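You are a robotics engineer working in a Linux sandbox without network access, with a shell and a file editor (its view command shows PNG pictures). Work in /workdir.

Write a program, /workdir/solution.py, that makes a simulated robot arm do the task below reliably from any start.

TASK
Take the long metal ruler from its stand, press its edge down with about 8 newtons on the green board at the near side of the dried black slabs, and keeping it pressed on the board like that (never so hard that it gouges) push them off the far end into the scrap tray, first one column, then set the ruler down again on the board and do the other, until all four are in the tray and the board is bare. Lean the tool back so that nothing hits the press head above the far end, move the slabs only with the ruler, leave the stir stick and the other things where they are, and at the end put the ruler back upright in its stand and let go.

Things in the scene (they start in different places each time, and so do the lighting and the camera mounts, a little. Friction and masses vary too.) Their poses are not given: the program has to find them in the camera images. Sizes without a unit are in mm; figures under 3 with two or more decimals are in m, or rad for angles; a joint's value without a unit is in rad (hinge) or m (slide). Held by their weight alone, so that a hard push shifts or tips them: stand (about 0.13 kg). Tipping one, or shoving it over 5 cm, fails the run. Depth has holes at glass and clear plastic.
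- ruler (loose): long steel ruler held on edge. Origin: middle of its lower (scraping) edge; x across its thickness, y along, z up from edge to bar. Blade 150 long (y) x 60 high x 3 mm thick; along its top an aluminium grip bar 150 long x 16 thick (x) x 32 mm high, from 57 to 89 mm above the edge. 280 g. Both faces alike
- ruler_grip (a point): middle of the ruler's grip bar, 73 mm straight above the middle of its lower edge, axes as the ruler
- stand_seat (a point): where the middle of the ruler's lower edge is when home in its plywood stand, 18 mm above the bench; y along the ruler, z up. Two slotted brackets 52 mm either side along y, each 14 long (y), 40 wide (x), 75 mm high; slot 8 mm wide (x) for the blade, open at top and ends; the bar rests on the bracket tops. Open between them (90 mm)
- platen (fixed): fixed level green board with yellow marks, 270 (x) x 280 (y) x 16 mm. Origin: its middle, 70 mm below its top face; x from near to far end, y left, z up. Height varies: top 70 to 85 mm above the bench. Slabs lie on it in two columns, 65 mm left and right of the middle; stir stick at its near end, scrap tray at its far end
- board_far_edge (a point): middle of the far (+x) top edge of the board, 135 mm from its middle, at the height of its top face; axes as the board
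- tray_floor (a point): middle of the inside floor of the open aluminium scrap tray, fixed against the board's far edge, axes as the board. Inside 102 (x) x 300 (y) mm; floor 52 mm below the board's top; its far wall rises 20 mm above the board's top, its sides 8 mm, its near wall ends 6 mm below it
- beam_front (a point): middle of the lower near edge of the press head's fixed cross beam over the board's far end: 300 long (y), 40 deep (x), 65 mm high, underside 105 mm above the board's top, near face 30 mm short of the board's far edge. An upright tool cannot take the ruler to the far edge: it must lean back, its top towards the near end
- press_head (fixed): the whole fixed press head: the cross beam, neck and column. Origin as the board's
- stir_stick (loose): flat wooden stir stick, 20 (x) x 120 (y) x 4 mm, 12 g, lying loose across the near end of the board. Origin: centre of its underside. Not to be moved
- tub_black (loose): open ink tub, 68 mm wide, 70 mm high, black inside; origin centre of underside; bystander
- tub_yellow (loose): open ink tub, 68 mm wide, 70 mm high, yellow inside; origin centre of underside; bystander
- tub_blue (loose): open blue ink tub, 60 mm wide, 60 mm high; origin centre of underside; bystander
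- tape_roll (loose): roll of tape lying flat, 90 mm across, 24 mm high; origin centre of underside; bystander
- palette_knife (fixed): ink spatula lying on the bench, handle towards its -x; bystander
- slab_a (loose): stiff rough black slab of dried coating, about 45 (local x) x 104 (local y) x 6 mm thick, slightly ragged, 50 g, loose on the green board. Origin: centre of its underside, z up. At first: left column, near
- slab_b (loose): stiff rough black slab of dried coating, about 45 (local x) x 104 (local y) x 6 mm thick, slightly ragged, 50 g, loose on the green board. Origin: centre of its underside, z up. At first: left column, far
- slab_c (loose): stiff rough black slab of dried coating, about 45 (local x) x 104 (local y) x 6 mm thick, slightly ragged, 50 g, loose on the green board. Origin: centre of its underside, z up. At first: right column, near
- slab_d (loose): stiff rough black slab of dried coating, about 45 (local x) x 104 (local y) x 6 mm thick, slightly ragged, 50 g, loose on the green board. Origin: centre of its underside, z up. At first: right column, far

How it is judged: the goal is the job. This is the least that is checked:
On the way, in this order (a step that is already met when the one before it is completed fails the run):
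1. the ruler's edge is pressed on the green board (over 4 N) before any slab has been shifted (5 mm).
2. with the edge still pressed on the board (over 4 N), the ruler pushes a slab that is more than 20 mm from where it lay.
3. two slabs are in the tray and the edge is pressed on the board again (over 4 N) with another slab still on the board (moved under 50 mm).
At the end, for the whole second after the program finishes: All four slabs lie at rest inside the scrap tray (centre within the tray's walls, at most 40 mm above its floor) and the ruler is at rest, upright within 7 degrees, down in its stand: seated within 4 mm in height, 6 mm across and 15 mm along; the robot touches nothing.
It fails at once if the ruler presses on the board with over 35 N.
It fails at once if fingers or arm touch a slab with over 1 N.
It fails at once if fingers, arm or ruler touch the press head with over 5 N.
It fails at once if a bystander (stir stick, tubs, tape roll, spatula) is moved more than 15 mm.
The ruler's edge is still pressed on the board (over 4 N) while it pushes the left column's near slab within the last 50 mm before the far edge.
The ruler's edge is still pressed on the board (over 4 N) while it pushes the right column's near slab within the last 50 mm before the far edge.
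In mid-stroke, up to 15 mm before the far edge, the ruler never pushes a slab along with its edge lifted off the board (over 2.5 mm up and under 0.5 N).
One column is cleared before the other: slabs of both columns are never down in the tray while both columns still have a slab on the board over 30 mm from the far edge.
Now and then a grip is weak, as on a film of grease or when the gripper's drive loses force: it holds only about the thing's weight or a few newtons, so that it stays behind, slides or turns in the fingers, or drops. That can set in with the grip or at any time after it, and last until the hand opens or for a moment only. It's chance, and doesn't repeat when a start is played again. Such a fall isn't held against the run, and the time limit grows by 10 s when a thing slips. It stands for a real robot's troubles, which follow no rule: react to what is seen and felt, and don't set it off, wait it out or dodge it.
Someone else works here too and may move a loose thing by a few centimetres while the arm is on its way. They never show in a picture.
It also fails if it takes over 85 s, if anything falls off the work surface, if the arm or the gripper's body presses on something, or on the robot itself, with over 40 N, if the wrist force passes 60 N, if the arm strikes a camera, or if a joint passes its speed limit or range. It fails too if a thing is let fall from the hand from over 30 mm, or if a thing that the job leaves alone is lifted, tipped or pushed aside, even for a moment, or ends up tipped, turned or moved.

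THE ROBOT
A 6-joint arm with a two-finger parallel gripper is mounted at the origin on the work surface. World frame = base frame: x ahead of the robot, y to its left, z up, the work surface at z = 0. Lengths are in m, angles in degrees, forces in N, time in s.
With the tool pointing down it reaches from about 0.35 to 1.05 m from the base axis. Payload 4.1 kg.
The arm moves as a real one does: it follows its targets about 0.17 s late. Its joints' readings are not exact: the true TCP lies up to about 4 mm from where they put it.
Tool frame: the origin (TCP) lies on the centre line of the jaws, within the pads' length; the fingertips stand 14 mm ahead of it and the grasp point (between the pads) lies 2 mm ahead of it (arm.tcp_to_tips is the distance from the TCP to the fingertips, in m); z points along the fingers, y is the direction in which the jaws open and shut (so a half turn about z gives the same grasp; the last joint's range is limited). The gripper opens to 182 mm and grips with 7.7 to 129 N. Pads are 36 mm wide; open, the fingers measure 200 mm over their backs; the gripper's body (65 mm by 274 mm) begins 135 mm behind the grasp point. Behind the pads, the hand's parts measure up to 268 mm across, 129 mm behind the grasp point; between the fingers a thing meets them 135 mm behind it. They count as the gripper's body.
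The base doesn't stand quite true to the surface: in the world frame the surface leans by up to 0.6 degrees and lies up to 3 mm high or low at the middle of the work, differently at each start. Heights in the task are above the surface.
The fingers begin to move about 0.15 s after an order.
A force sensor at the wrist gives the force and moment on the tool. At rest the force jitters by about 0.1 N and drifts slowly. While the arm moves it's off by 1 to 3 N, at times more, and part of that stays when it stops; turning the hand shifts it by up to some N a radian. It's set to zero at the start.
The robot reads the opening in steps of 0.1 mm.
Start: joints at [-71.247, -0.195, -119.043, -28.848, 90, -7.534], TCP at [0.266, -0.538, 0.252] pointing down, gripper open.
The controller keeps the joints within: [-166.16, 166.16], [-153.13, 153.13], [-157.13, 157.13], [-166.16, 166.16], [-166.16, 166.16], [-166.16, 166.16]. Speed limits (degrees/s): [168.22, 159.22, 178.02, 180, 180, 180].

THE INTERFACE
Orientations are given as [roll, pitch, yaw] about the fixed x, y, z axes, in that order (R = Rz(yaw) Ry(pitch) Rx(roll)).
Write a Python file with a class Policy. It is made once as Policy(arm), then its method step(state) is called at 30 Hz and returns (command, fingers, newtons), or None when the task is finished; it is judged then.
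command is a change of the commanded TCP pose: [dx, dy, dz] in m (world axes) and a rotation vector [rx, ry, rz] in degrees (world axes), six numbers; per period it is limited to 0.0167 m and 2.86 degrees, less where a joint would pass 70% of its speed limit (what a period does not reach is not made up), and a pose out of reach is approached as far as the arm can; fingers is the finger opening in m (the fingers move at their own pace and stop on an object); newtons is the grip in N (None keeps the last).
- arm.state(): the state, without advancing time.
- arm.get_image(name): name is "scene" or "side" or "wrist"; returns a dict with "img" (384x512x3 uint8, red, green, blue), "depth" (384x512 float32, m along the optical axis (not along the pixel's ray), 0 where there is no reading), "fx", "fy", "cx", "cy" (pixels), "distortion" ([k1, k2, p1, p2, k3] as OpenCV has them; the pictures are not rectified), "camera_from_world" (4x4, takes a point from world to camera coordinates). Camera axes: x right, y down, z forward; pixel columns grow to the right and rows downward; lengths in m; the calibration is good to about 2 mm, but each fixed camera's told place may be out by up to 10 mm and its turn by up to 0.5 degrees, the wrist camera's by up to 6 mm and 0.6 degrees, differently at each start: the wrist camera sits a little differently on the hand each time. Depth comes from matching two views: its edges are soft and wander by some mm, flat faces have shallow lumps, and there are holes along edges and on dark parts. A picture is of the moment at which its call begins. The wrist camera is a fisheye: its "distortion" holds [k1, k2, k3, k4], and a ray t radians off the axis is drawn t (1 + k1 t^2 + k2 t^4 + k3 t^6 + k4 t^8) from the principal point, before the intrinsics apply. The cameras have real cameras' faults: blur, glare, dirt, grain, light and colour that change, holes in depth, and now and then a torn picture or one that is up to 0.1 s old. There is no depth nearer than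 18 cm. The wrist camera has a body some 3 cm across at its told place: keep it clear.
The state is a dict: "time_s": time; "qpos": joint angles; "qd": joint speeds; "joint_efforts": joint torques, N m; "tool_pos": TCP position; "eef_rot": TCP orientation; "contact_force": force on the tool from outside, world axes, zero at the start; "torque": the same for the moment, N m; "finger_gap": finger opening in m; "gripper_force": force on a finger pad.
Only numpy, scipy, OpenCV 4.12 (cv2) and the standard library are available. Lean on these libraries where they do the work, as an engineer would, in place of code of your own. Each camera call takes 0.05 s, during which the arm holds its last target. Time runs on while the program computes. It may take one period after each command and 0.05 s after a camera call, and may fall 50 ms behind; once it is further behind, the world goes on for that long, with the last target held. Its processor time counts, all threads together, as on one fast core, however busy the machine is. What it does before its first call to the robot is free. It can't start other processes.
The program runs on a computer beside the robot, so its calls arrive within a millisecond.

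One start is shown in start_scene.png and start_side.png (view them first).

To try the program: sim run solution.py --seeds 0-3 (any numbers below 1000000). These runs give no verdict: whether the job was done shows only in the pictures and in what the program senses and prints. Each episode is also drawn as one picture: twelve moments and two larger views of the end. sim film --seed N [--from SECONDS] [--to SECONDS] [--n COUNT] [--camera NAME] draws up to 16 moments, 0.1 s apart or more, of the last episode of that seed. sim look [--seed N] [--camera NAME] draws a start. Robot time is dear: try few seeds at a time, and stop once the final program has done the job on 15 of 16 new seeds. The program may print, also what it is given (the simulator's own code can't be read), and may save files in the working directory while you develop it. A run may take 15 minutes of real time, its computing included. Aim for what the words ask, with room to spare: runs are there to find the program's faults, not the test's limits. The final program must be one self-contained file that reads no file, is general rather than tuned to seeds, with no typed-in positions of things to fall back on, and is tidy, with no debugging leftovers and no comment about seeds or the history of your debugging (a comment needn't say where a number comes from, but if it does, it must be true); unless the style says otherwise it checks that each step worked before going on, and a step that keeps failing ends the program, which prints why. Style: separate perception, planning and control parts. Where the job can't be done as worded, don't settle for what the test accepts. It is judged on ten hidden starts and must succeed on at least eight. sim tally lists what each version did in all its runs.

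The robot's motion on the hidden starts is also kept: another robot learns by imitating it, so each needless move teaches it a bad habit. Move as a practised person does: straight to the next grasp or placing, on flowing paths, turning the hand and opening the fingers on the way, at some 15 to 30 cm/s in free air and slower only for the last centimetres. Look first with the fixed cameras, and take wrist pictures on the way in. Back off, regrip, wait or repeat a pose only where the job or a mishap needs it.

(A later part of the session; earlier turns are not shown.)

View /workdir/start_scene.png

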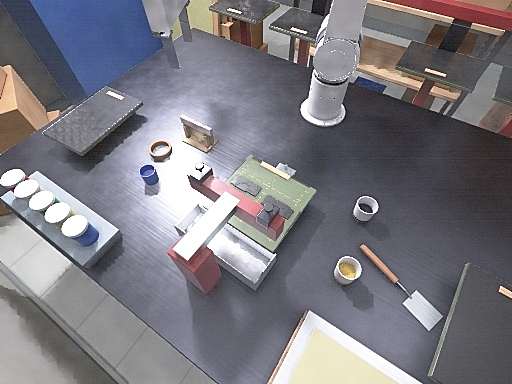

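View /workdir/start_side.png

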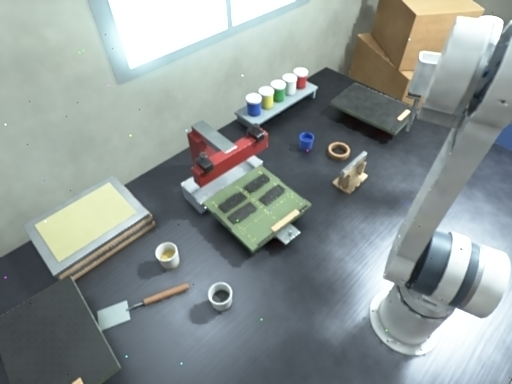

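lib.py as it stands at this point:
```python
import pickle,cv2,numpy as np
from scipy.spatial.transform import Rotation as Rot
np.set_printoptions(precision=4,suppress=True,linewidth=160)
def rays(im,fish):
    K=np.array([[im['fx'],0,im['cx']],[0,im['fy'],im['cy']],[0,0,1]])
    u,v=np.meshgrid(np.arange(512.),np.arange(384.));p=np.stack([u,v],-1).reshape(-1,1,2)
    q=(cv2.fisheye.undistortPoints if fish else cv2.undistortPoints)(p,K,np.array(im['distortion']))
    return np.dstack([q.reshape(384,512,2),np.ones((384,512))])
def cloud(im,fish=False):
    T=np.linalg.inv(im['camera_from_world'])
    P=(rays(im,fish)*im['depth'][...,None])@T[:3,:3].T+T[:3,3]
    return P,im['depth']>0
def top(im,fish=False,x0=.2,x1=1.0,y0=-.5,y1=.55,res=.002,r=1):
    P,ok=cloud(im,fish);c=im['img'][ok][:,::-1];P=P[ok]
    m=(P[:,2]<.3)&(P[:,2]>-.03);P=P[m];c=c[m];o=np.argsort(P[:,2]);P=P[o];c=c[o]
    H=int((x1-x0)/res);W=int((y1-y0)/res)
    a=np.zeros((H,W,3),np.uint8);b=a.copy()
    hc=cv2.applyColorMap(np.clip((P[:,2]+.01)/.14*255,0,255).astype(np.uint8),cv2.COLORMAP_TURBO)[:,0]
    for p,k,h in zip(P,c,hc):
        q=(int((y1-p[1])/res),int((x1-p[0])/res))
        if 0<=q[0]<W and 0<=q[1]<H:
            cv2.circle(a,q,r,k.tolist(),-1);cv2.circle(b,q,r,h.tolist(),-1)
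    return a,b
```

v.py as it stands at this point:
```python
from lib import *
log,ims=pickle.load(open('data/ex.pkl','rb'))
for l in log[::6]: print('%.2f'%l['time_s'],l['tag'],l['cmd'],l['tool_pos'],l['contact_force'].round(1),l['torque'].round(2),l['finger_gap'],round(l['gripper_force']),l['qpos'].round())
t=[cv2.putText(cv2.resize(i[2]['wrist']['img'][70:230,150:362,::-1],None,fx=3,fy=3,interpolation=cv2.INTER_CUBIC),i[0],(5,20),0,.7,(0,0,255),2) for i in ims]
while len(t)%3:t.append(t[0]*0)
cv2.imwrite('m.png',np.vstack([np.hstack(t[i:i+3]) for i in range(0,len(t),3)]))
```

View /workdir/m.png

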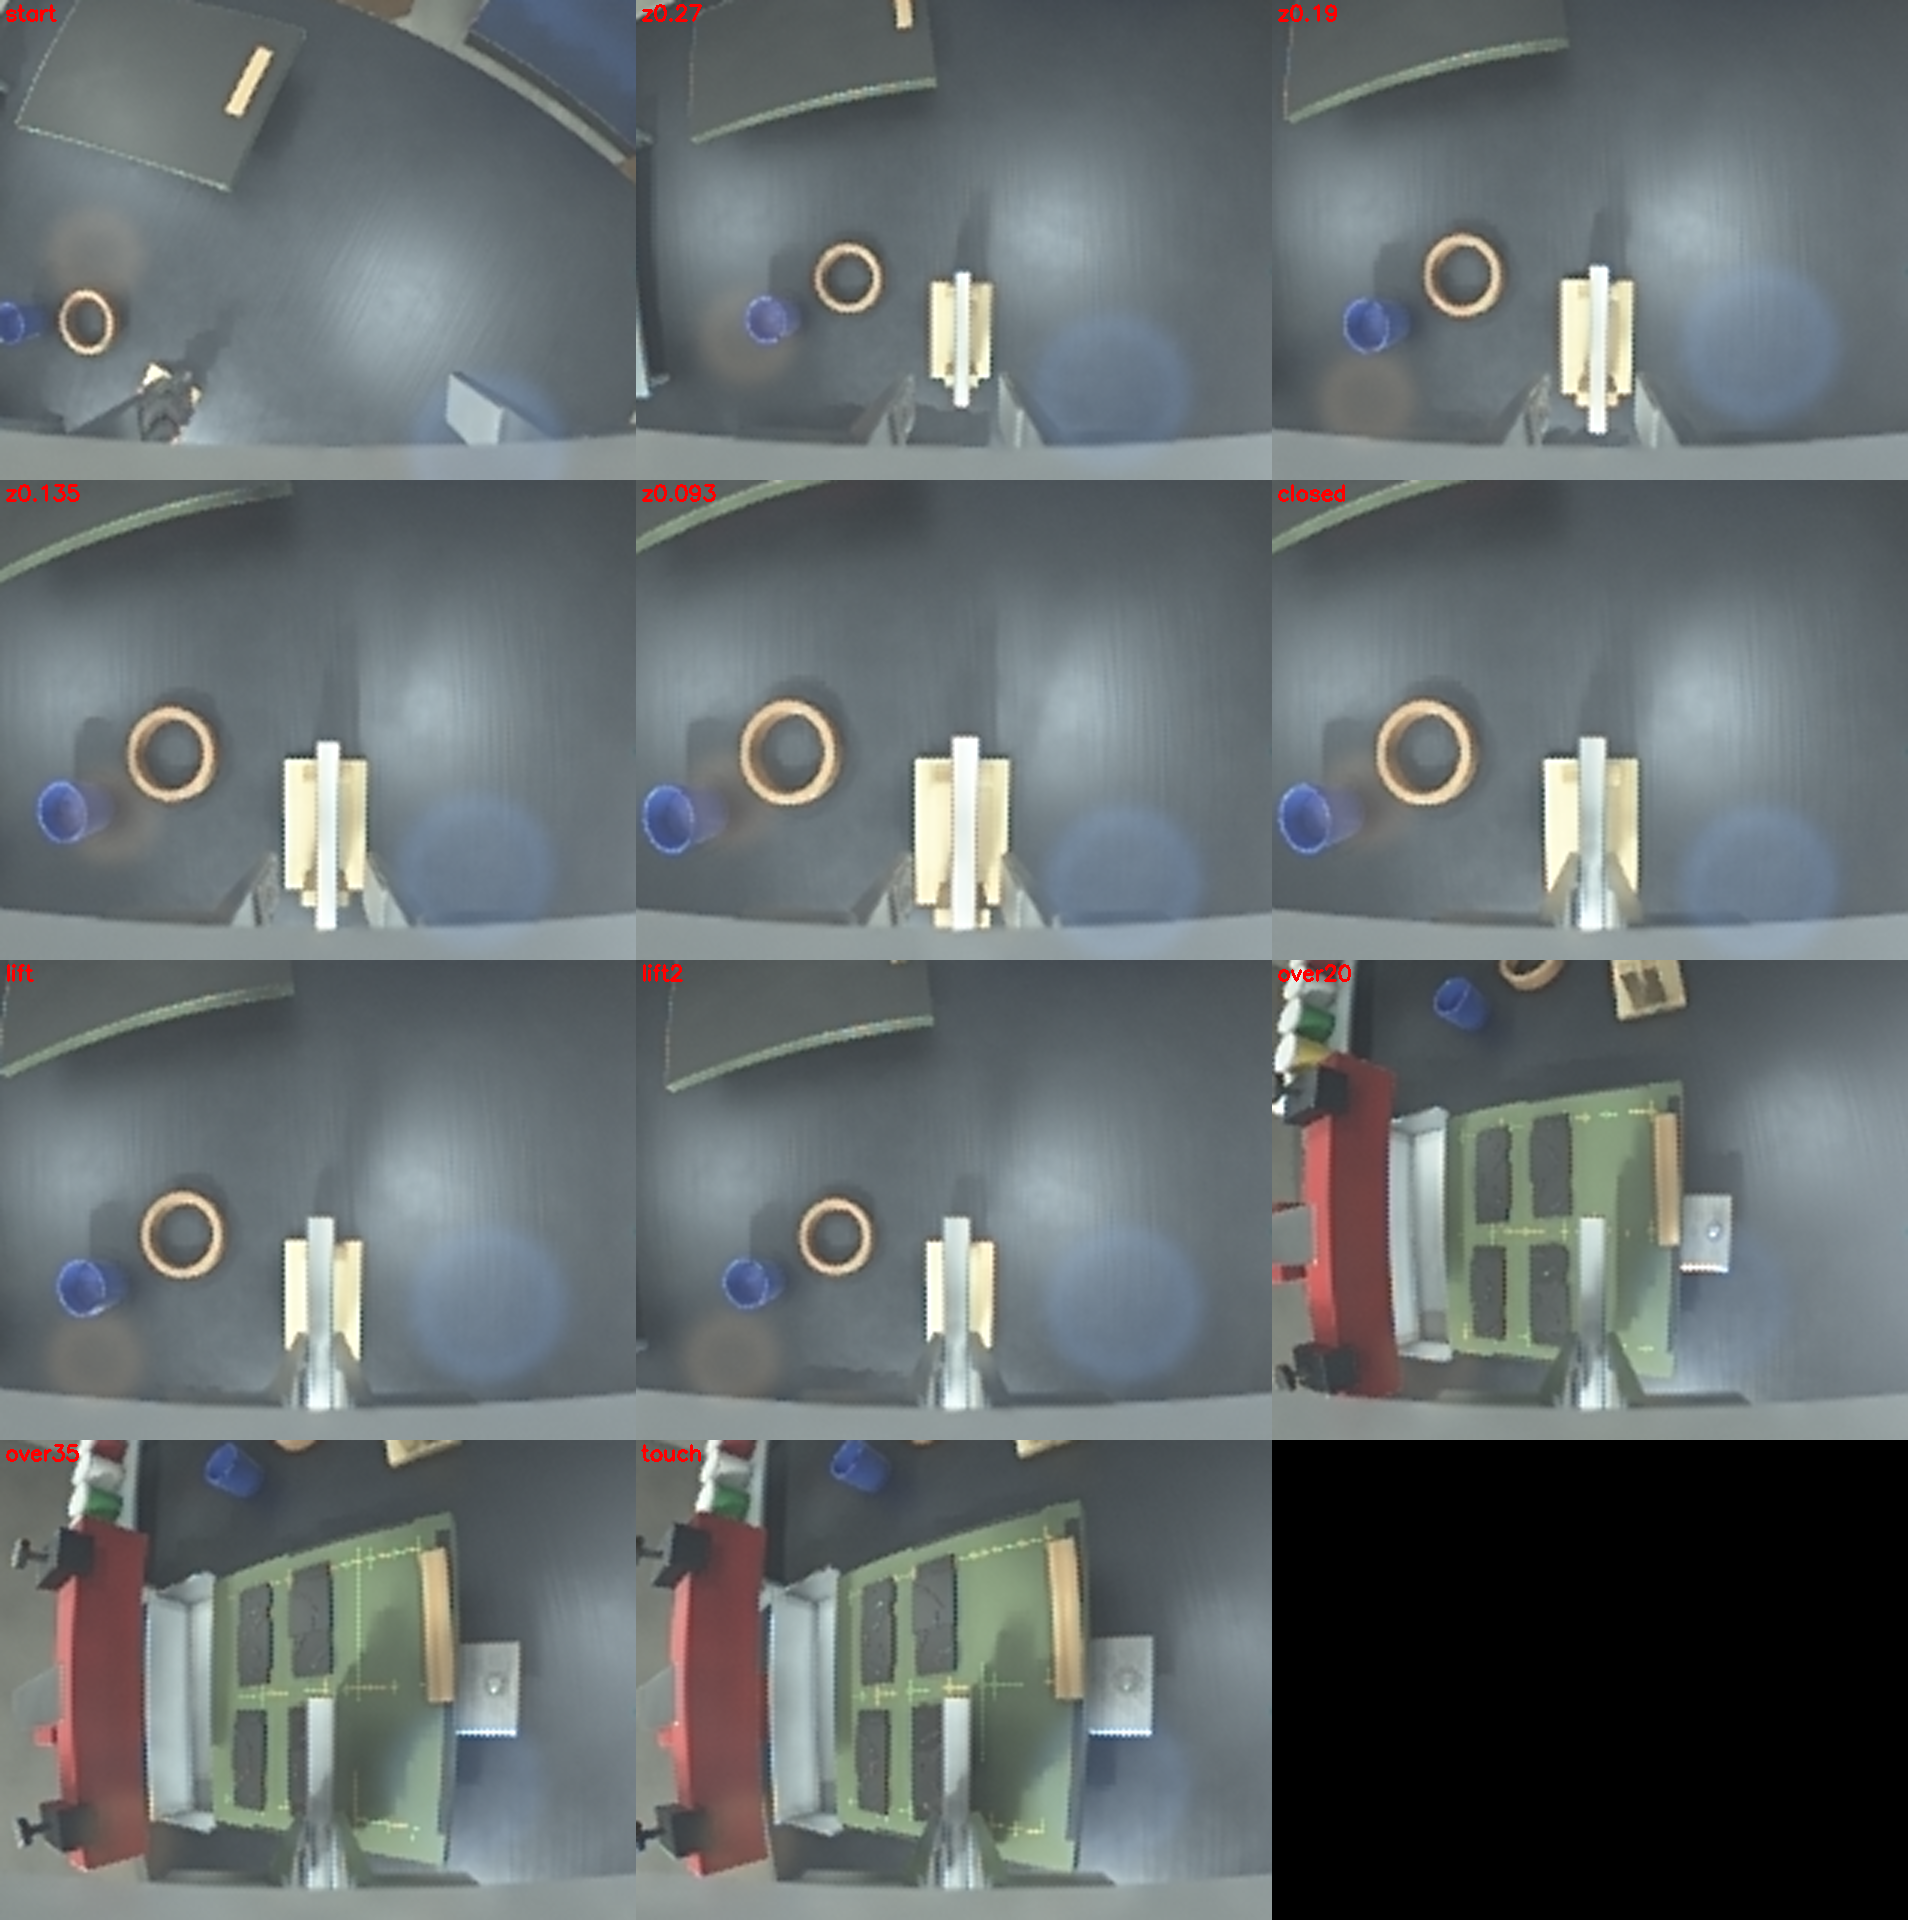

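```bash
cd /workdir; cp data/ex.pkl data/ex2.pkl; cat >> lib.py <<'E'
def plot(name,panels,W=1600,H=170):
    cols=[(200,0,0),(0,140,0),(0,0,220),(0,0,0),(200,0,200),(0,170,200)]
    t0=min(p[1][0] for p in panels);t1=max(p[1][-1] for p in panels);out=[]
    for lab,t,Y in panels:
        Y=np.array(Y,float).reshape(len(t),-1);im=np.full((H,W,3),255,np.uint8);lo,hi=np.nanmin(Y),np.nanmax(Y);hi+=1e-9
        X=(np.array(t)-t0)/(t1-t0)*(W-70)+60;f=lambda y:H-8-(y-lo)/(hi-lo)*(H-20)
        for s in range(int(t0)+1,int(t1)+1):
            x=int((s-t0)/(t1-t0)*(W-70)+60);cv2.line(im,(x,0),(x,H),(225,)*3);cv2.putText(im,str(s),(x,10),0,.35,(90,)*3)
        st=10**np.floor(np.log10((hi-lo)/2));st*=1 if (hi-lo)/st<8 else 2
        for v in np.arange(np.ceil(lo/st)*st,hi,st):cv2.line(im,(60,int(f(v))),(W,int(f(v))),(215,)*3);cv2.putText(im,'%.4g'%round(v,6),(2,int(f(v))+3),0,.35,(0,0,0))
        for k in range(Y.shape[1]):cv2.polylines(im,[np.c_[X,f(np.nan_to_num(Y[:,k]))].astype(np.int32)],False,cols[k%6],1,cv2.LINE_AA)
        cv2.putText(im,lab,(65,25),0,.5,(0,0,0));im[-1]=0;out.append(im)
    cv2.imwrite(name,np.vstack(out))
E
cat > k.py <<'E'
from lib import *
from scipy.optimize import least_squares
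log,ims=pickle.load(open('data/ex2.pkl','rb'))
Q=np.radians([l['qpos'] for l in log]);P=np.array([l['tool_pos'] for l in log]);R=Rot.from_euler('xyz',[l['eef_rot'] for l in log],degrees=True);t=np.array([l['time_s'] for l in log])
Z=R.as_matrix()[:,:,2]
def fk(p,Q,Z):
    d1,a2,a3,d4,d5,d6=p;a=Q[:,1];b=a-Q[:,2];c=b+Q[:,3]
    r=a2*np.sin(a)+a3*np.sin(b)+d5*np.sin(c);z=d1+a2*np.cos(a)+a3*np.cos(b)+d5*np.cos(c)
    return np.c_[r*np.cos(Q[:,0])-d4*np.sin(Q[:,0]),r*np.sin(Q[:,0])+d4*np.cos(Q[:,0]),z]+d6*Z
s=least_squares(lambda p:(fk(p,Q,Z)-P).ravel(),np.ones(6)*.2);print(s.x,abs(s.fun).max(),s.fun.std())
C=np.array([l['cmd'] for l in log]);n=(t<10.1).sum();qc=[]
for i in range(n):
    f=lambda q:fk(s.x,np.array([[*q,np.pi/2-q[1]+q[2]]]),Z[:1]*0+[0,0,-1])[0]-C[i]
    q=least_squares(f,Q[i,:3]).x;qc.append([*q,np.pi/2-q[1]+q[2]])
qc=np.degrees(qc);q=np.degrees(Q[:n]);tt=t[:n]
pan=[]
for j in range(4):
    pan.append(('v%d'%(j+1),tt,np.c_[np.gradient(qc[:,j],tt),np.gradient(q[:,j],tt)]))
    pan.append(('err vs delayed .14 j%d'%(j+1),tt,q[:,j]-np.interp(tt-.14,tt,qc[:,j])))
plot('m.png',pan)
for l in log:
    if l['time_s']>19 and not 19.5<l['time_s']<20.3:print('%.2f'%l['time_s'],l['cmd']*1e3,l['tool_pos']*1e3,l['contact_force'].round(1),l['qpos'].round(2))
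E
python3 k.py
```

View /workdir/m.png

```text
[0.3116 0.4483 0.4265 0.0787 0.2227 0.3015] 5.273559366969494e-16 1.1930297767137482e-16
19.03 [473.4417  86.2079 140.5443] [513.7359  97.5294 149.4179] [-0.6 -0.1 -2.6] [   7.4    28.55 -156.84 -127.91   80.81  102.83]
19.07 [473.4417  86.2079 140.3943] [513.7526  97.5093 149.2838] [-1.1 -0.3 -1.6] [   7.4    28.6  -156.83 -127.96   80.81  102.83]
19.10 [473.4417  86.2079 140.2443] [513.802   97.5139 149.2452] [-1.2 -0.4 -0.8] [   7.4    28.65 -156.83 -128.02   80.81  102.83]
19.13 [473.4417  86.2079 140.0943] [513.808   97.4998 149.1797] [-1.5 -0.4 -0. ] [   7.4    28.69 -156.83 -128.08   80.81  102.83]
19.17 [473.4417  86.2079 139.9443] [513.9031  97.5376 149.1621] [-2.1 -0.4  1.1] [   7.4    28.74 -156.82 -128.13   80.81  102.83]
19.20 [473.4417  86.2079 139.7943] [513.9133  97.5185 149.074 ] [-2.6 -0.5  2. ] [   7.4    28.79 -156.82 -128.19   80.81  102.83]
19.23 [473.4417  86.2079 139.6443] [513.9614  97.5382 149.0394] [-2.8 -0.7  3.1] [   7.4    28.83 -156.81 -128.25   80.81  102.83]
19.27 [473.4417  86.2079 139.6443] [513.989   97.5273 148.9685] [-3.4 -0.8  4.3] [   7.4    28.88 -156.81 -128.3    80.81  102.83]
19.30 [473.4417  86.2079 139.6443] [514.0755  97.535  148.9756] [-3.8 -0.8  5.7] [   7.4    28.92 -156.8  -128.36   80.81  102.83]
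19.33 [473.4417  86.2079 139.6443] [514.0853  97.5501 148.8832] [-4.5 -0.8  7. ] [   7.4    28.96 -156.8  -128.4    80.81  102.83]
19.37 [473.4417  86.2079 139.6443] [514.1411  97.525  148.8799] [-4.7 -0.9  7.7] [   7.4    28.99 -156.79 -128.45   80.81  102.83]
19.40 [473.4417  86.2079 139.6443] [514.1654  97.5564 148.869 ] [-5.3 -1.   8.4] [   7.4    29.02 -156.79 -128.48   80.81  102.83]
19.43 [473.4417  86.2079 139.6443] [514.175  97.575 148.851] [-4.5 -0.9  7.9] [   7.4    29.03 -156.79 -128.5    80.81  102.83]
19.47 [473.4417  86.2079 139.6443] [514.1944  97.5328 148.8461] [-4.9 -1.   8.2] [   7.4    29.04 -156.79 -128.51   80.81  102.83]
19.50 [473.4417  86.2079 139.6443] [514.2186  97.5467 148.8913] [-5.1 -1.   8.1] [   7.4    29.04 -156.79 -128.51   80.81  102.83]
20.32 [473.9246  86.1413 139.7115] [514.2304  97.554  148.8528] [-5.  -0.9  7.8] [   7.4    29.05 -156.78 -128.52   80.81  102.83]
20.35 [474.4075  86.0747 139.7344] [514.2287  97.5434 148.861 ] [-5.1 -1.   7.7] [   7.4    29.05 -156.79 -128.52   80.81  102.83]
20.38 [475.0514  85.9859 139.7566] [514.2291  97.5486 148.8667] [-5.2 -1.   7.7] [   7.4    29.05 -156.79 -128.52   80.81  102.83]
20.42 [475.8563  85.8749 139.7787] [514.2324  97.5514 148.892 ] [-5.5 -1.1  7.7] [   7.4    29.05 -156.79 -128.52   80.81  102.83]
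20.45 [476.8222  85.7417 139.8004] [514.4752  97.6001 148.9702] [-2.9 -1.   2.5] [   7.4    29.05 -156.76 -128.51   80.81  102.83]
20.48 [477.949   85.5862 139.7709] [514.9029  97.676  149.1606] [-0.8  0.4 -2.7] [   7.4    29.05 -156.71 -128.51   80.81  102.83]
20.52 [479.2368  85.4086 139.6892] [515.5589  97.7395 149.5219] [-1.2 -0.2 -3.3] [   7.4    29.05 -156.64 -128.51   80.81  102.83]
20.55 [480.5246  85.231  139.6011] [516.326   97.8144 149.7605] [-0.8 -0.2 -1.6] [   7.39   29.05 -156.55 -128.47   80.81  102.83]
20.58 [481.8124  85.0533 139.5302] [517.0572  97.9389 149.4726] [-1.1 -0.3 -2.9] [   7.4    29.05 -156.44 -128.32   80.81  102.83]
20.62 [483.1002  84.8757 139.4468] [517.843   98.0299 149.016 ] [-3.   0.   0.9] [   7.4    29.05 -156.32 -128.14   80.81  102.83]
20.65 [484.388   84.6981 139.4013] [518.9033  98.1886 148.9162] [-3.9 -0.1  4.2] [   7.4    29.05 -156.17 -127.99   80.81  102.83]
20.68 [485.6758  84.5205 139.3881] [520.046   98.296  148.8749] [-4.4 -0.3  6.2] [   7.4    29.05 -156.02 -127.84   80.81  102.83]
20.72 [486.9637  84.3428 139.3947] [521.2363  98.4732 148.799 ] [-5.2 -1.   8.2] [   7.4    29.05 -155.86 -127.69   80.81  102.83]
20.75 [488.2515  84.1652 139.4214] [522.5282  98.6162 148.8333] [-5.3 -1.   9. ] [   7.4    29.05 -155.69 -127.54   80.8   102.76]
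20.78 [489.5393  83.9876 139.4567] [523.7491  98.7666 148.7789] [-5.7 -1.3  9.5] [   7.4    29.05 -155.53 -127.39   80.8   102.71]
20.82 [490.8271  83.8099 139.4963] [524.9611  98.9291 148.786 ] [-6.9 -1.5 11. ] [   7.4    29.05 -155.37 -127.24   80.8   102.67]
20.85 [492.1149  83.6323 139.551 ] [526.1906  99.0802 148.7639] [-7.  -2.3 11.9] [   7.4    29.05 -155.21 -127.09   80.8   102.63]
20.88 [493.4027  83.4547 139.6152] [527.4149  99.2118 148.7354] [-7.6 -2.6 13.7] [   7.4    29.05 -155.04 -126.94   80.8   102.59]
20.92 [494.6905  83.2771 139.6972] [528.5996  99.362  148.6949] [-8.  -2.4 15.5] [   7.4    29.05 -154.88 -126.78   80.8   102.54]
20.95 [495.9783  83.0994 139.7977] [529.8042  99.492  148.6673] [-8.8 -2.4 16.9] [   7.39   29.05 -154.72 -126.63   80.8   102.51]
20.98 [497.2661  82.9218 139.912 ] [531.1053  99.4411 148.6851] [-9.4 -0.2 18.8] [   7.37   29.04 -154.56 -126.48   80.8   102.46]
21.02 [498.5539  82.7442 140.0449] [532.3754  99.3053 148.6574] [-9.   1.9 19. ] [   7.33   29.04 -154.4  -126.31   80.81  102.42]
21.05 [499.8417  82.5665 140.1803] [533.6365  99.0709 148.6293] [-9.3  2.1 18.7] [   7.29   29.01 -154.23 -126.12   80.81  102.38]
21.08 [501.1295  82.3889 140.312 ] [534.9469  98.8351 148.6962] [-8.5  2.1 17.3] [   7.25   28.98 -154.07 -125.93   80.82  102.34]
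21.12 [502.4173  82.2113 140.4298] [536.2051  98.5842 148.7144] [-8.6  2.  16.4] [   7.2    28.94 -153.91 -125.72   80.82  102.3 ]
21.15 [503.7052  82.0337 140.5392] [537.4778  98.2747 148.7709] [-8.6  1.5 15.1] [   7.15   28.9  -153.75 -125.51   80.82  102.26]
21.18 [504.993   81.856  140.6357] [538.7145  97.9913 148.7553] [-8.3  1.9 14.3] [   7.11   28.86 -153.59 -125.3    80.82  102.21]
21.22 [506.2808  81.6784 140.7239] [539.9368  97.7931 148.7936] [-8.7  1.4 14. ] [   7.06   28.82 -153.44 -125.1    80.84  102.17]
21.25 [507.5686  81.5008 140.8088] [541.193   97.5939 148.8329] [-8.2  1.2 13. ] [   7.01   28.78 -153.28 -124.9    80.86  102.13]
21.28 [508.8564  81.3231 140.8841] [542.4266  97.3855 148.8513] [-7.4  1.4 12.7] [   6.96   28.75 -153.13 -124.7    80.89  102.09]
21.32 [510.1442  81.1455 140.9561] [543.6811  97.2307 148.8726] [-7.5  1.4 12.6] [   6.91   28.72 -152.97 -124.51   80.91  102.05]
21.35 [511.432   80.9679 141.0273] [544.9426  97.019  148.8801] [-7.1  0.7 12. ] [   6.86   28.69 -152.81 -124.31   80.94  102.01]
21.38 [512.7198  80.7903 141.0921] [546.1954  96.8812 148.9309] [-6.8  0.7 11.2] [   6.82   28.66 -152.65 -124.13   80.97  101.97]
21.42 [514.0076  80.6126 141.1492] [547.4516  96.6838 148.9346] [-7.   0.7 11.2] [   6.77   28.64 -152.49 -123.94   80.99  101.94]
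21.45 [515.2954  80.435  141.2062] [548.7181  96.5134 148.9487] [-7.4  0.2 11.1] [   6.72   28.62 -152.33 -123.76   81.02  101.9 ]
21.48 [516.5832  80.2574 141.2624] [549.9785  96.3438 148.9923] [-6.9  0.3 10.8] [   6.68   28.6  -152.17 -123.59   81.04  101.86]
21.52 [517.871   80.0797 141.3157] [551.2484  96.1607 148.9916] [-6.2  0.4 10.3] [   6.63   28.59 -152.01 -123.41   81.06  101.82]
21.55 [519.1588  79.9021 141.3635] [552.5329  96.0219 149.0197] [-6.4  0.3  9.9] [   6.59   28.58 -151.85 -123.23   81.09  101.78]
21.58 [520.4466  79.7245 141.4077] [553.7757  95.8412 149.0299] [-7.1 -0.1 10. ] [   6.54   28.56 -151.69 -123.06   81.11  101.75]
21.62 [521.7345  79.5469 141.4529] [555.0646  95.6519 149.0518] [-7.   0.4  9.5] [   6.5    28.56 -151.52 -122.89   81.13  101.71]
21.65 [523.0223  79.3692 141.4927] [556.3401  95.5165 149.0784] [-6.9  0.2 10. ] [   6.46   28.55 -151.36 -122.72   81.16  101.67]
21.68 [524.3101  79.1916 141.538 ] [557.5975  95.3333 149.06  ] [-7.2  0.2 10.4] [   6.41   28.54 -151.2  -122.55   81.18  101.63]
21.72 [525.5979  79.014  141.5866] [558.8694  95.1701 149.0783] [-7.1 -0.3 10.3] [   6.37   28.54 -151.04 -122.39   81.21  101.6 ]
```

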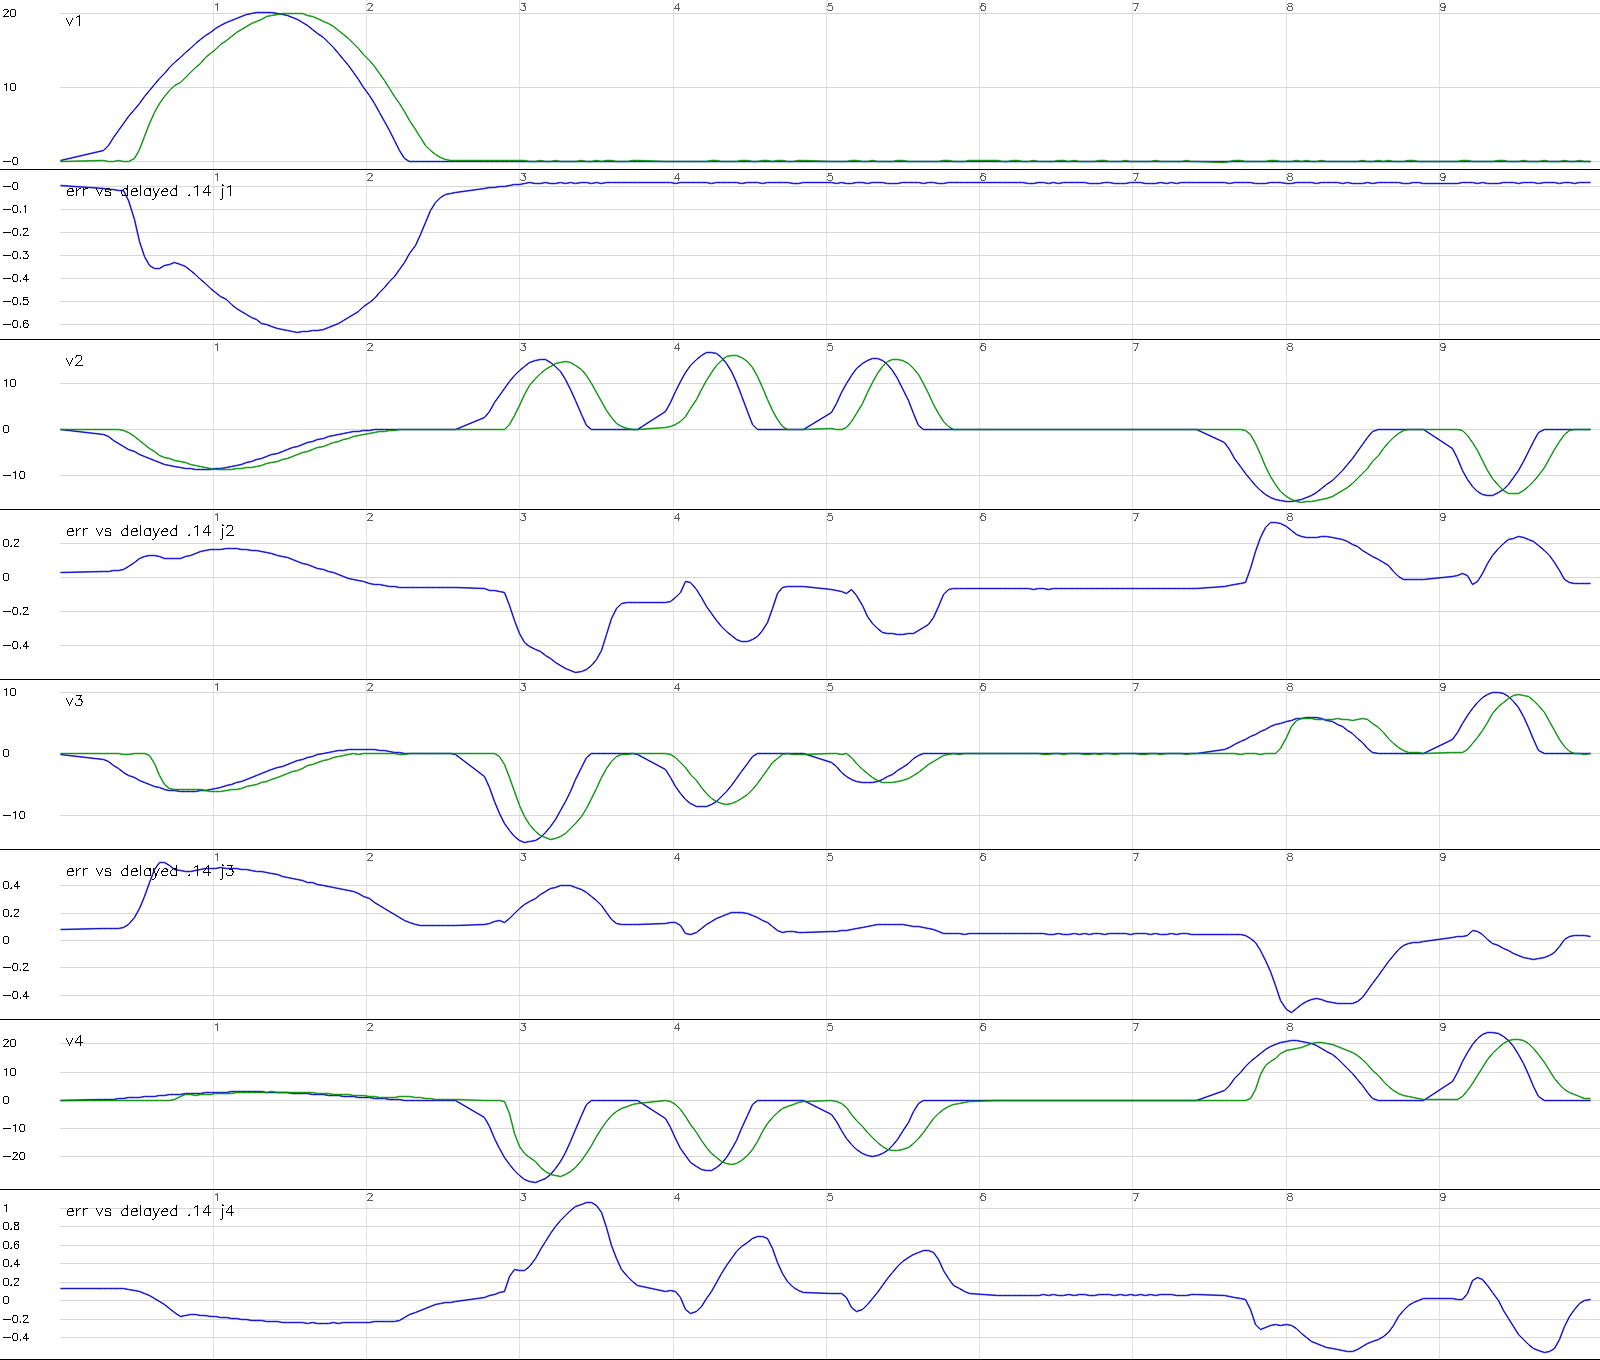

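```bash
cd /workdir; cat >> lib.py <<'E'
def pose(s):
    T=np.eye(4);T[:3,:3]=Rot.from_euler('xyz',s['eef_rot'],degrees=True).as_matrix();T[:3,3]=s['tool_pos'];return T
def proj(im,P,fish):
    K=np.array([[im['fx'],0,im['cx']],[0,im['fy'],im['cy']],[0,0,1]]);T=im['camera_from_world'];Q=(P@T[:3,:3].T+T[:3,3]).reshape(-1,1,3)
    return (cv2.fisheye.projectPoints if fish else cv2.projectPoints)(Q,np.zeros(3),np.zeros(3),K,np.array(im['distortion']))[0].reshape(*P.shape[:-1],2).astype(np.float32)
def ortho(im,c,yaw,hx,hy,res,fish=True):
    x,y=np.meshgrid(np.arange(hx,-hx,-res),np.arange(hy,-hy,-res),indexing='ij')
    P=np.stack([x,y,0*x],-1)@Rot.from_euler('z',yaw).as_matrix().T+c
    return cv2.remap(im['img'][:,:,::-1],proj(im,P,fish),None,cv2.INTER_CUBIC)
def jet(a,lo,hi): return cv2.applyColorMap(np.clip((a-lo)/(hi-lo)*255,0,255).astype(np.uint8),cv2.COLORMAP_TURBO)
def grid(t,n):
    H=max(a.shape[0] for a in t);W=max(a.shape[1] for a in t);t=[np.pad(a,((0,H-a.shape[0]),(0,W-a.shape[1]),(0,0))) for a in t]
    while len(t)%n:t.append(t[0]*0)
    return np.vstack([np.hstack(t[i:i+n]) for i in range(0,len(t),n)])
E
cat > v.py <<'E'
from lib import *
log,ims=pickle.load(open('data/ex2.pkl','rb'));I={i[0]:i for i in ims}
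t=[]
def show(im,st):
    P,ok=cloud(im,True);T=np.linalg.inv(pose(st));P=P@T[:3,:3].T+T[:3,3]
    m=ok&(P[...,2]<.012)&(P[...,2]>-.03)&(abs(P[...,0])<.04)&(abs(P[...,1])<.13);Q=P[m]*1e3
    print([ (len(q),np.percentile(q[:,1],[10,50,90]).round(1),np.percentile(q[:,0],90).round(1)) for q in (Q[Q[:,1]>0],Q[Q[:,1]<0])])
    s=np.s_[140:225,190:322]
    return cv2.resize(np.hstack([im['img'][s][:,:,::-1],(jet(P[...,2],-.05,.12)*ok[...,None])[s]]),None,fx=2.5,fy=2.5,interpolation=0)
for i in range(6):
    d=pickle.load(open(f'data/s{i}.pkl','rb'));t.append(show(d['wrist'][0],d['state']));show(d['wrist'][2],d['state'])
for k in ('z0.27','z0.19','z0.135','closed','lift2','over20'):t.append(show(I[k][2]['wrist'],I[k][1]))
cv2.imwrite('m.png',grid(t,3))
t=[ortho(I[k][2]['wrist'],[.4364,-.3248,.012],-.055,.1,.1,.0005) for k in ('z0.27','z0.093','closed','lift')]
t+=[cv2.resize(I['over20'][2][n]['img'][s][:,:,::-1],None,fx=5,fy=5,interpolation=2) for n,s in(('scene',np.s_[95:175,170:250]),('scene',np.s_[160:240,215:295]))]
d=pickle.load(open(f'data/s0.pkl','rb'));t+=[cv2.resize(d['side'][0]['img'][s][:,:,::-1],None,fx=5,fy=5,interpolation=2) for s in(np.s_[270:350,180:260],np.s_[110:190,205:285])]
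cv2.imwrite('m2.png',grid(t,4))
for k,n in(('over20','wrist'),('start','scene')):
    P,ok=cloud(I[k][2][n],n=='wrist');P=(P[ok]-[.573,-.011,0])@Rot.from_euler('z',-.139).as_matrix()*1e3
    P[:,2]-=np.median(P[(abs(P[:,0]+70)<30)&(abs(P[:,1]+70)<50),2])
    for y in range(-160,160,10):
        q=P[(abs(P[:,1]-y-5)<5)&(P[:,0]>70)&(P[:,0]<170)&(P[:,2]>100)]
        if len(q):print(n,y+5,q[q[:,2].argmax()].round(),q[:,0].min().round())
E
python3 v.py
```

View /workdir/m.png

View /workdir/m2.png

```text
[(150, array([89.5, 91.4, 93.5]), np.float64(13.5)), (136, array([-94.3, -90.2, -88.9]), np.float64(13.3))]
[(150, array([90. , 91.7, 93.3]), np.float64(14.0)), (129, array([-93.8, -90.9, -90. ]), np.float64(13.6))]
[(136, array([84.9, 85.9, 88.4]), np.float64(14.8)), (145, array([-98.7, -96.9, -96. ]), np.float64(14.3))]
[(138, array([85.3, 86. , 89.2]), np.float64(13.8)), (144, array([-98.6, -96.9, -95.8]), np.float64(14.5))]
[(143, array([89.9, 90.8, 93.5]), np.float64(12.6)), (138, array([-93.3, -90.3, -89.7]), np.float64(13.2))]
[(145, array([90.5, 91. , 93.6]), np.float64(12.2)), (144, array([-93.1, -90.2, -89.4]), np.float64(14.1))]
[(129, array([89.9, 90.5, 92.5]), np.float64(15.9)), (126, array([-96. , -92. , -90.8]), np.float64(16.6))]
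[(139, array([90.1, 90.7, 92.5]), np.float64(15.7)), (130, array([-95.8, -92.4, -91.4]), np.float64(16.5))]
[(121, array([89.6, 90.2, 93. ]), np.float64(17.7)), (144, array([-94.5, -91.9, -91. ]), np.float64(18.3))]
[(123, array([89.8, 90.5, 92.2]), np.float64(17.9)), (140, array([-93.2, -92. , -90.8]), np.float64(18.4))]
[(139, array([90.2, 90.9, 94.6]), np.float64(20.4)), (132, array([-91.8, -89.8, -88.8]), np.float64(22.3))]
[(135, array([89.9, 90.7, 92.4]), np.float64(20.9)), (131, array([-91.9, -90.1, -89. ]), np.float64(22.8))]
[(28, array([30.1, 33.3, 39.6]), np.float64(12.6)), (49, array([-36.3, -30.7, -29.7]), np.float64(14.2))]
[(26, array([29.9, 33.1, 36.6]), np.float64(12.5)), (49, array([-35.2, -30.2, -29. ]), np.float64(14.0))]
[(28, array([29.2, 32.7, 38.7]), np.float64(13.0)), (51, array([-36.4, -30.4, -29.3]), np.float64(14.5))]
[(85, array([ 1.7,  5.4, 14.4]), np.float64(34.3)), (140, array([-10.6,  -4.6,  -0.1]), np.float64(35.3))]
[(91, array([ 1.7,  5.4, 13.4]), np.float64(35.4)), (139, array([-10.5,  -3.9,  -0.1]), np.float64(35.4))]
[(84, array([ 1.8,  5.4, 13.2]), np.float64(35.4)), (139, array([-11. ,  -5.4,  -0.1]), np.float64(33.8))]
wrist -155 [ 121. -154.  170.] 99.0
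wrist -145 [ 115. -148.  173.] 98.0
wrist -135 [ 102. -130.  190.] 93.0
wrist -125 [ 116. -121.  215.] 91.0
wrist -115 [ 118. -115.  216.] 91.0
wrist -105 [ 113. -109.  214.] 91.0
wrist -95 [ 105. -100.  188.] 92.0
wrist -85 [135. -86. 170.] 99.0
wrist -75 [128. -72. 170.] 98.0
wrist -65 [127. -69. 171.] 98.0
wrist -55 [117. -55. 171.] 100.0
wrist -45 [113. -49. 170.] 99.0
wrist -35 [127. -32. 171.] 99.0
wrist -25 [109. -20. 170.] 100.0
wrist -15 [123. -19. 171.] 99.0
wrist -5 [109.  -6. 171.] 100.0
wrist 5 [152.   6. 171.] 99.0
wrist 15 [165.  13. 171.] 100.0
wrist 25 [123.  22. 170.] 100.0
wrist 35 [120.  34. 170.] 99.0
wrist 45 [136.  42. 171.] 99.0
wrist 55 [117.  53. 172.] 99.0
wrist 65 [106.  60. 171.] 99.0
wrist 75 [129.  80. 172.] 100.0
wrist 85 [117.  89. 215.] 93.0
wrist 95 [126.  93. 217.] 94.0
wrist 105 [122. 107. 217.] 92.0
wrist 115 [141. 113. 192.] 94.0
wrist 125 [106. 123. 173.] 99.0
wrist 135 [104. 130. 144.] 102.0
wrist 145 [114. 143. 101.] 114.0
scene -155 [ 134. -152.  169.] 134.0
scene -145 [ 122. -146.  177.] 122.0
scene -135 [ 122. -132.  207.] 107.0
scene -125 [ 119. -120.  213.] 78.0
scene -115 [ 124. -110.  216.] 82.0
scene -105 [ 121. -109.  215.] 92.0
scene -95 [119. -99. 188.] 96.0
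scene -85 [112. -90. 172.] 86.0
scene -75 [122. -75. 170.] 86.0
scene -65 [130. -63. 170.] 100.0
scene -55 [118. -51. 173.] 87.0
scene -45 [116. -45. 173.] 86.0
scene -35 [116. -34. 172.] 94.0
scene -25 [141. -27. 171.] 92.0
scene -15 [143. -13. 173.] 85.0
scene -5 [121.  -1. 175.] 83.0
scene 5 [144.   8. 175.] 81.0
scene 15 [128.  10. 174.] 83.0
scene 25 [115.  28. 172.] 85.0
scene 35 [114.  30. 173.] 95.0
scene 45 [117.  47. 173.] 98.0
scene 55 [114.  55. 173.] 98.0
scene 65 [127.  61. 175.] 106.0
scene 75 [ 98.  77. 187.] 95.0
scene 85 [114.  90. 211.] 113.0
scene 95 [123.  98. 220.] 70.0
scene 105 [123. 101. 219.] 76.0
scene 115 [123. 111. 216.] 89.0
scene 125 [108. 120. 186.] 82.0
scene 135 [117. 132. 175.] 88.0
scene 145 [116. 140. 173.] 99.0
```

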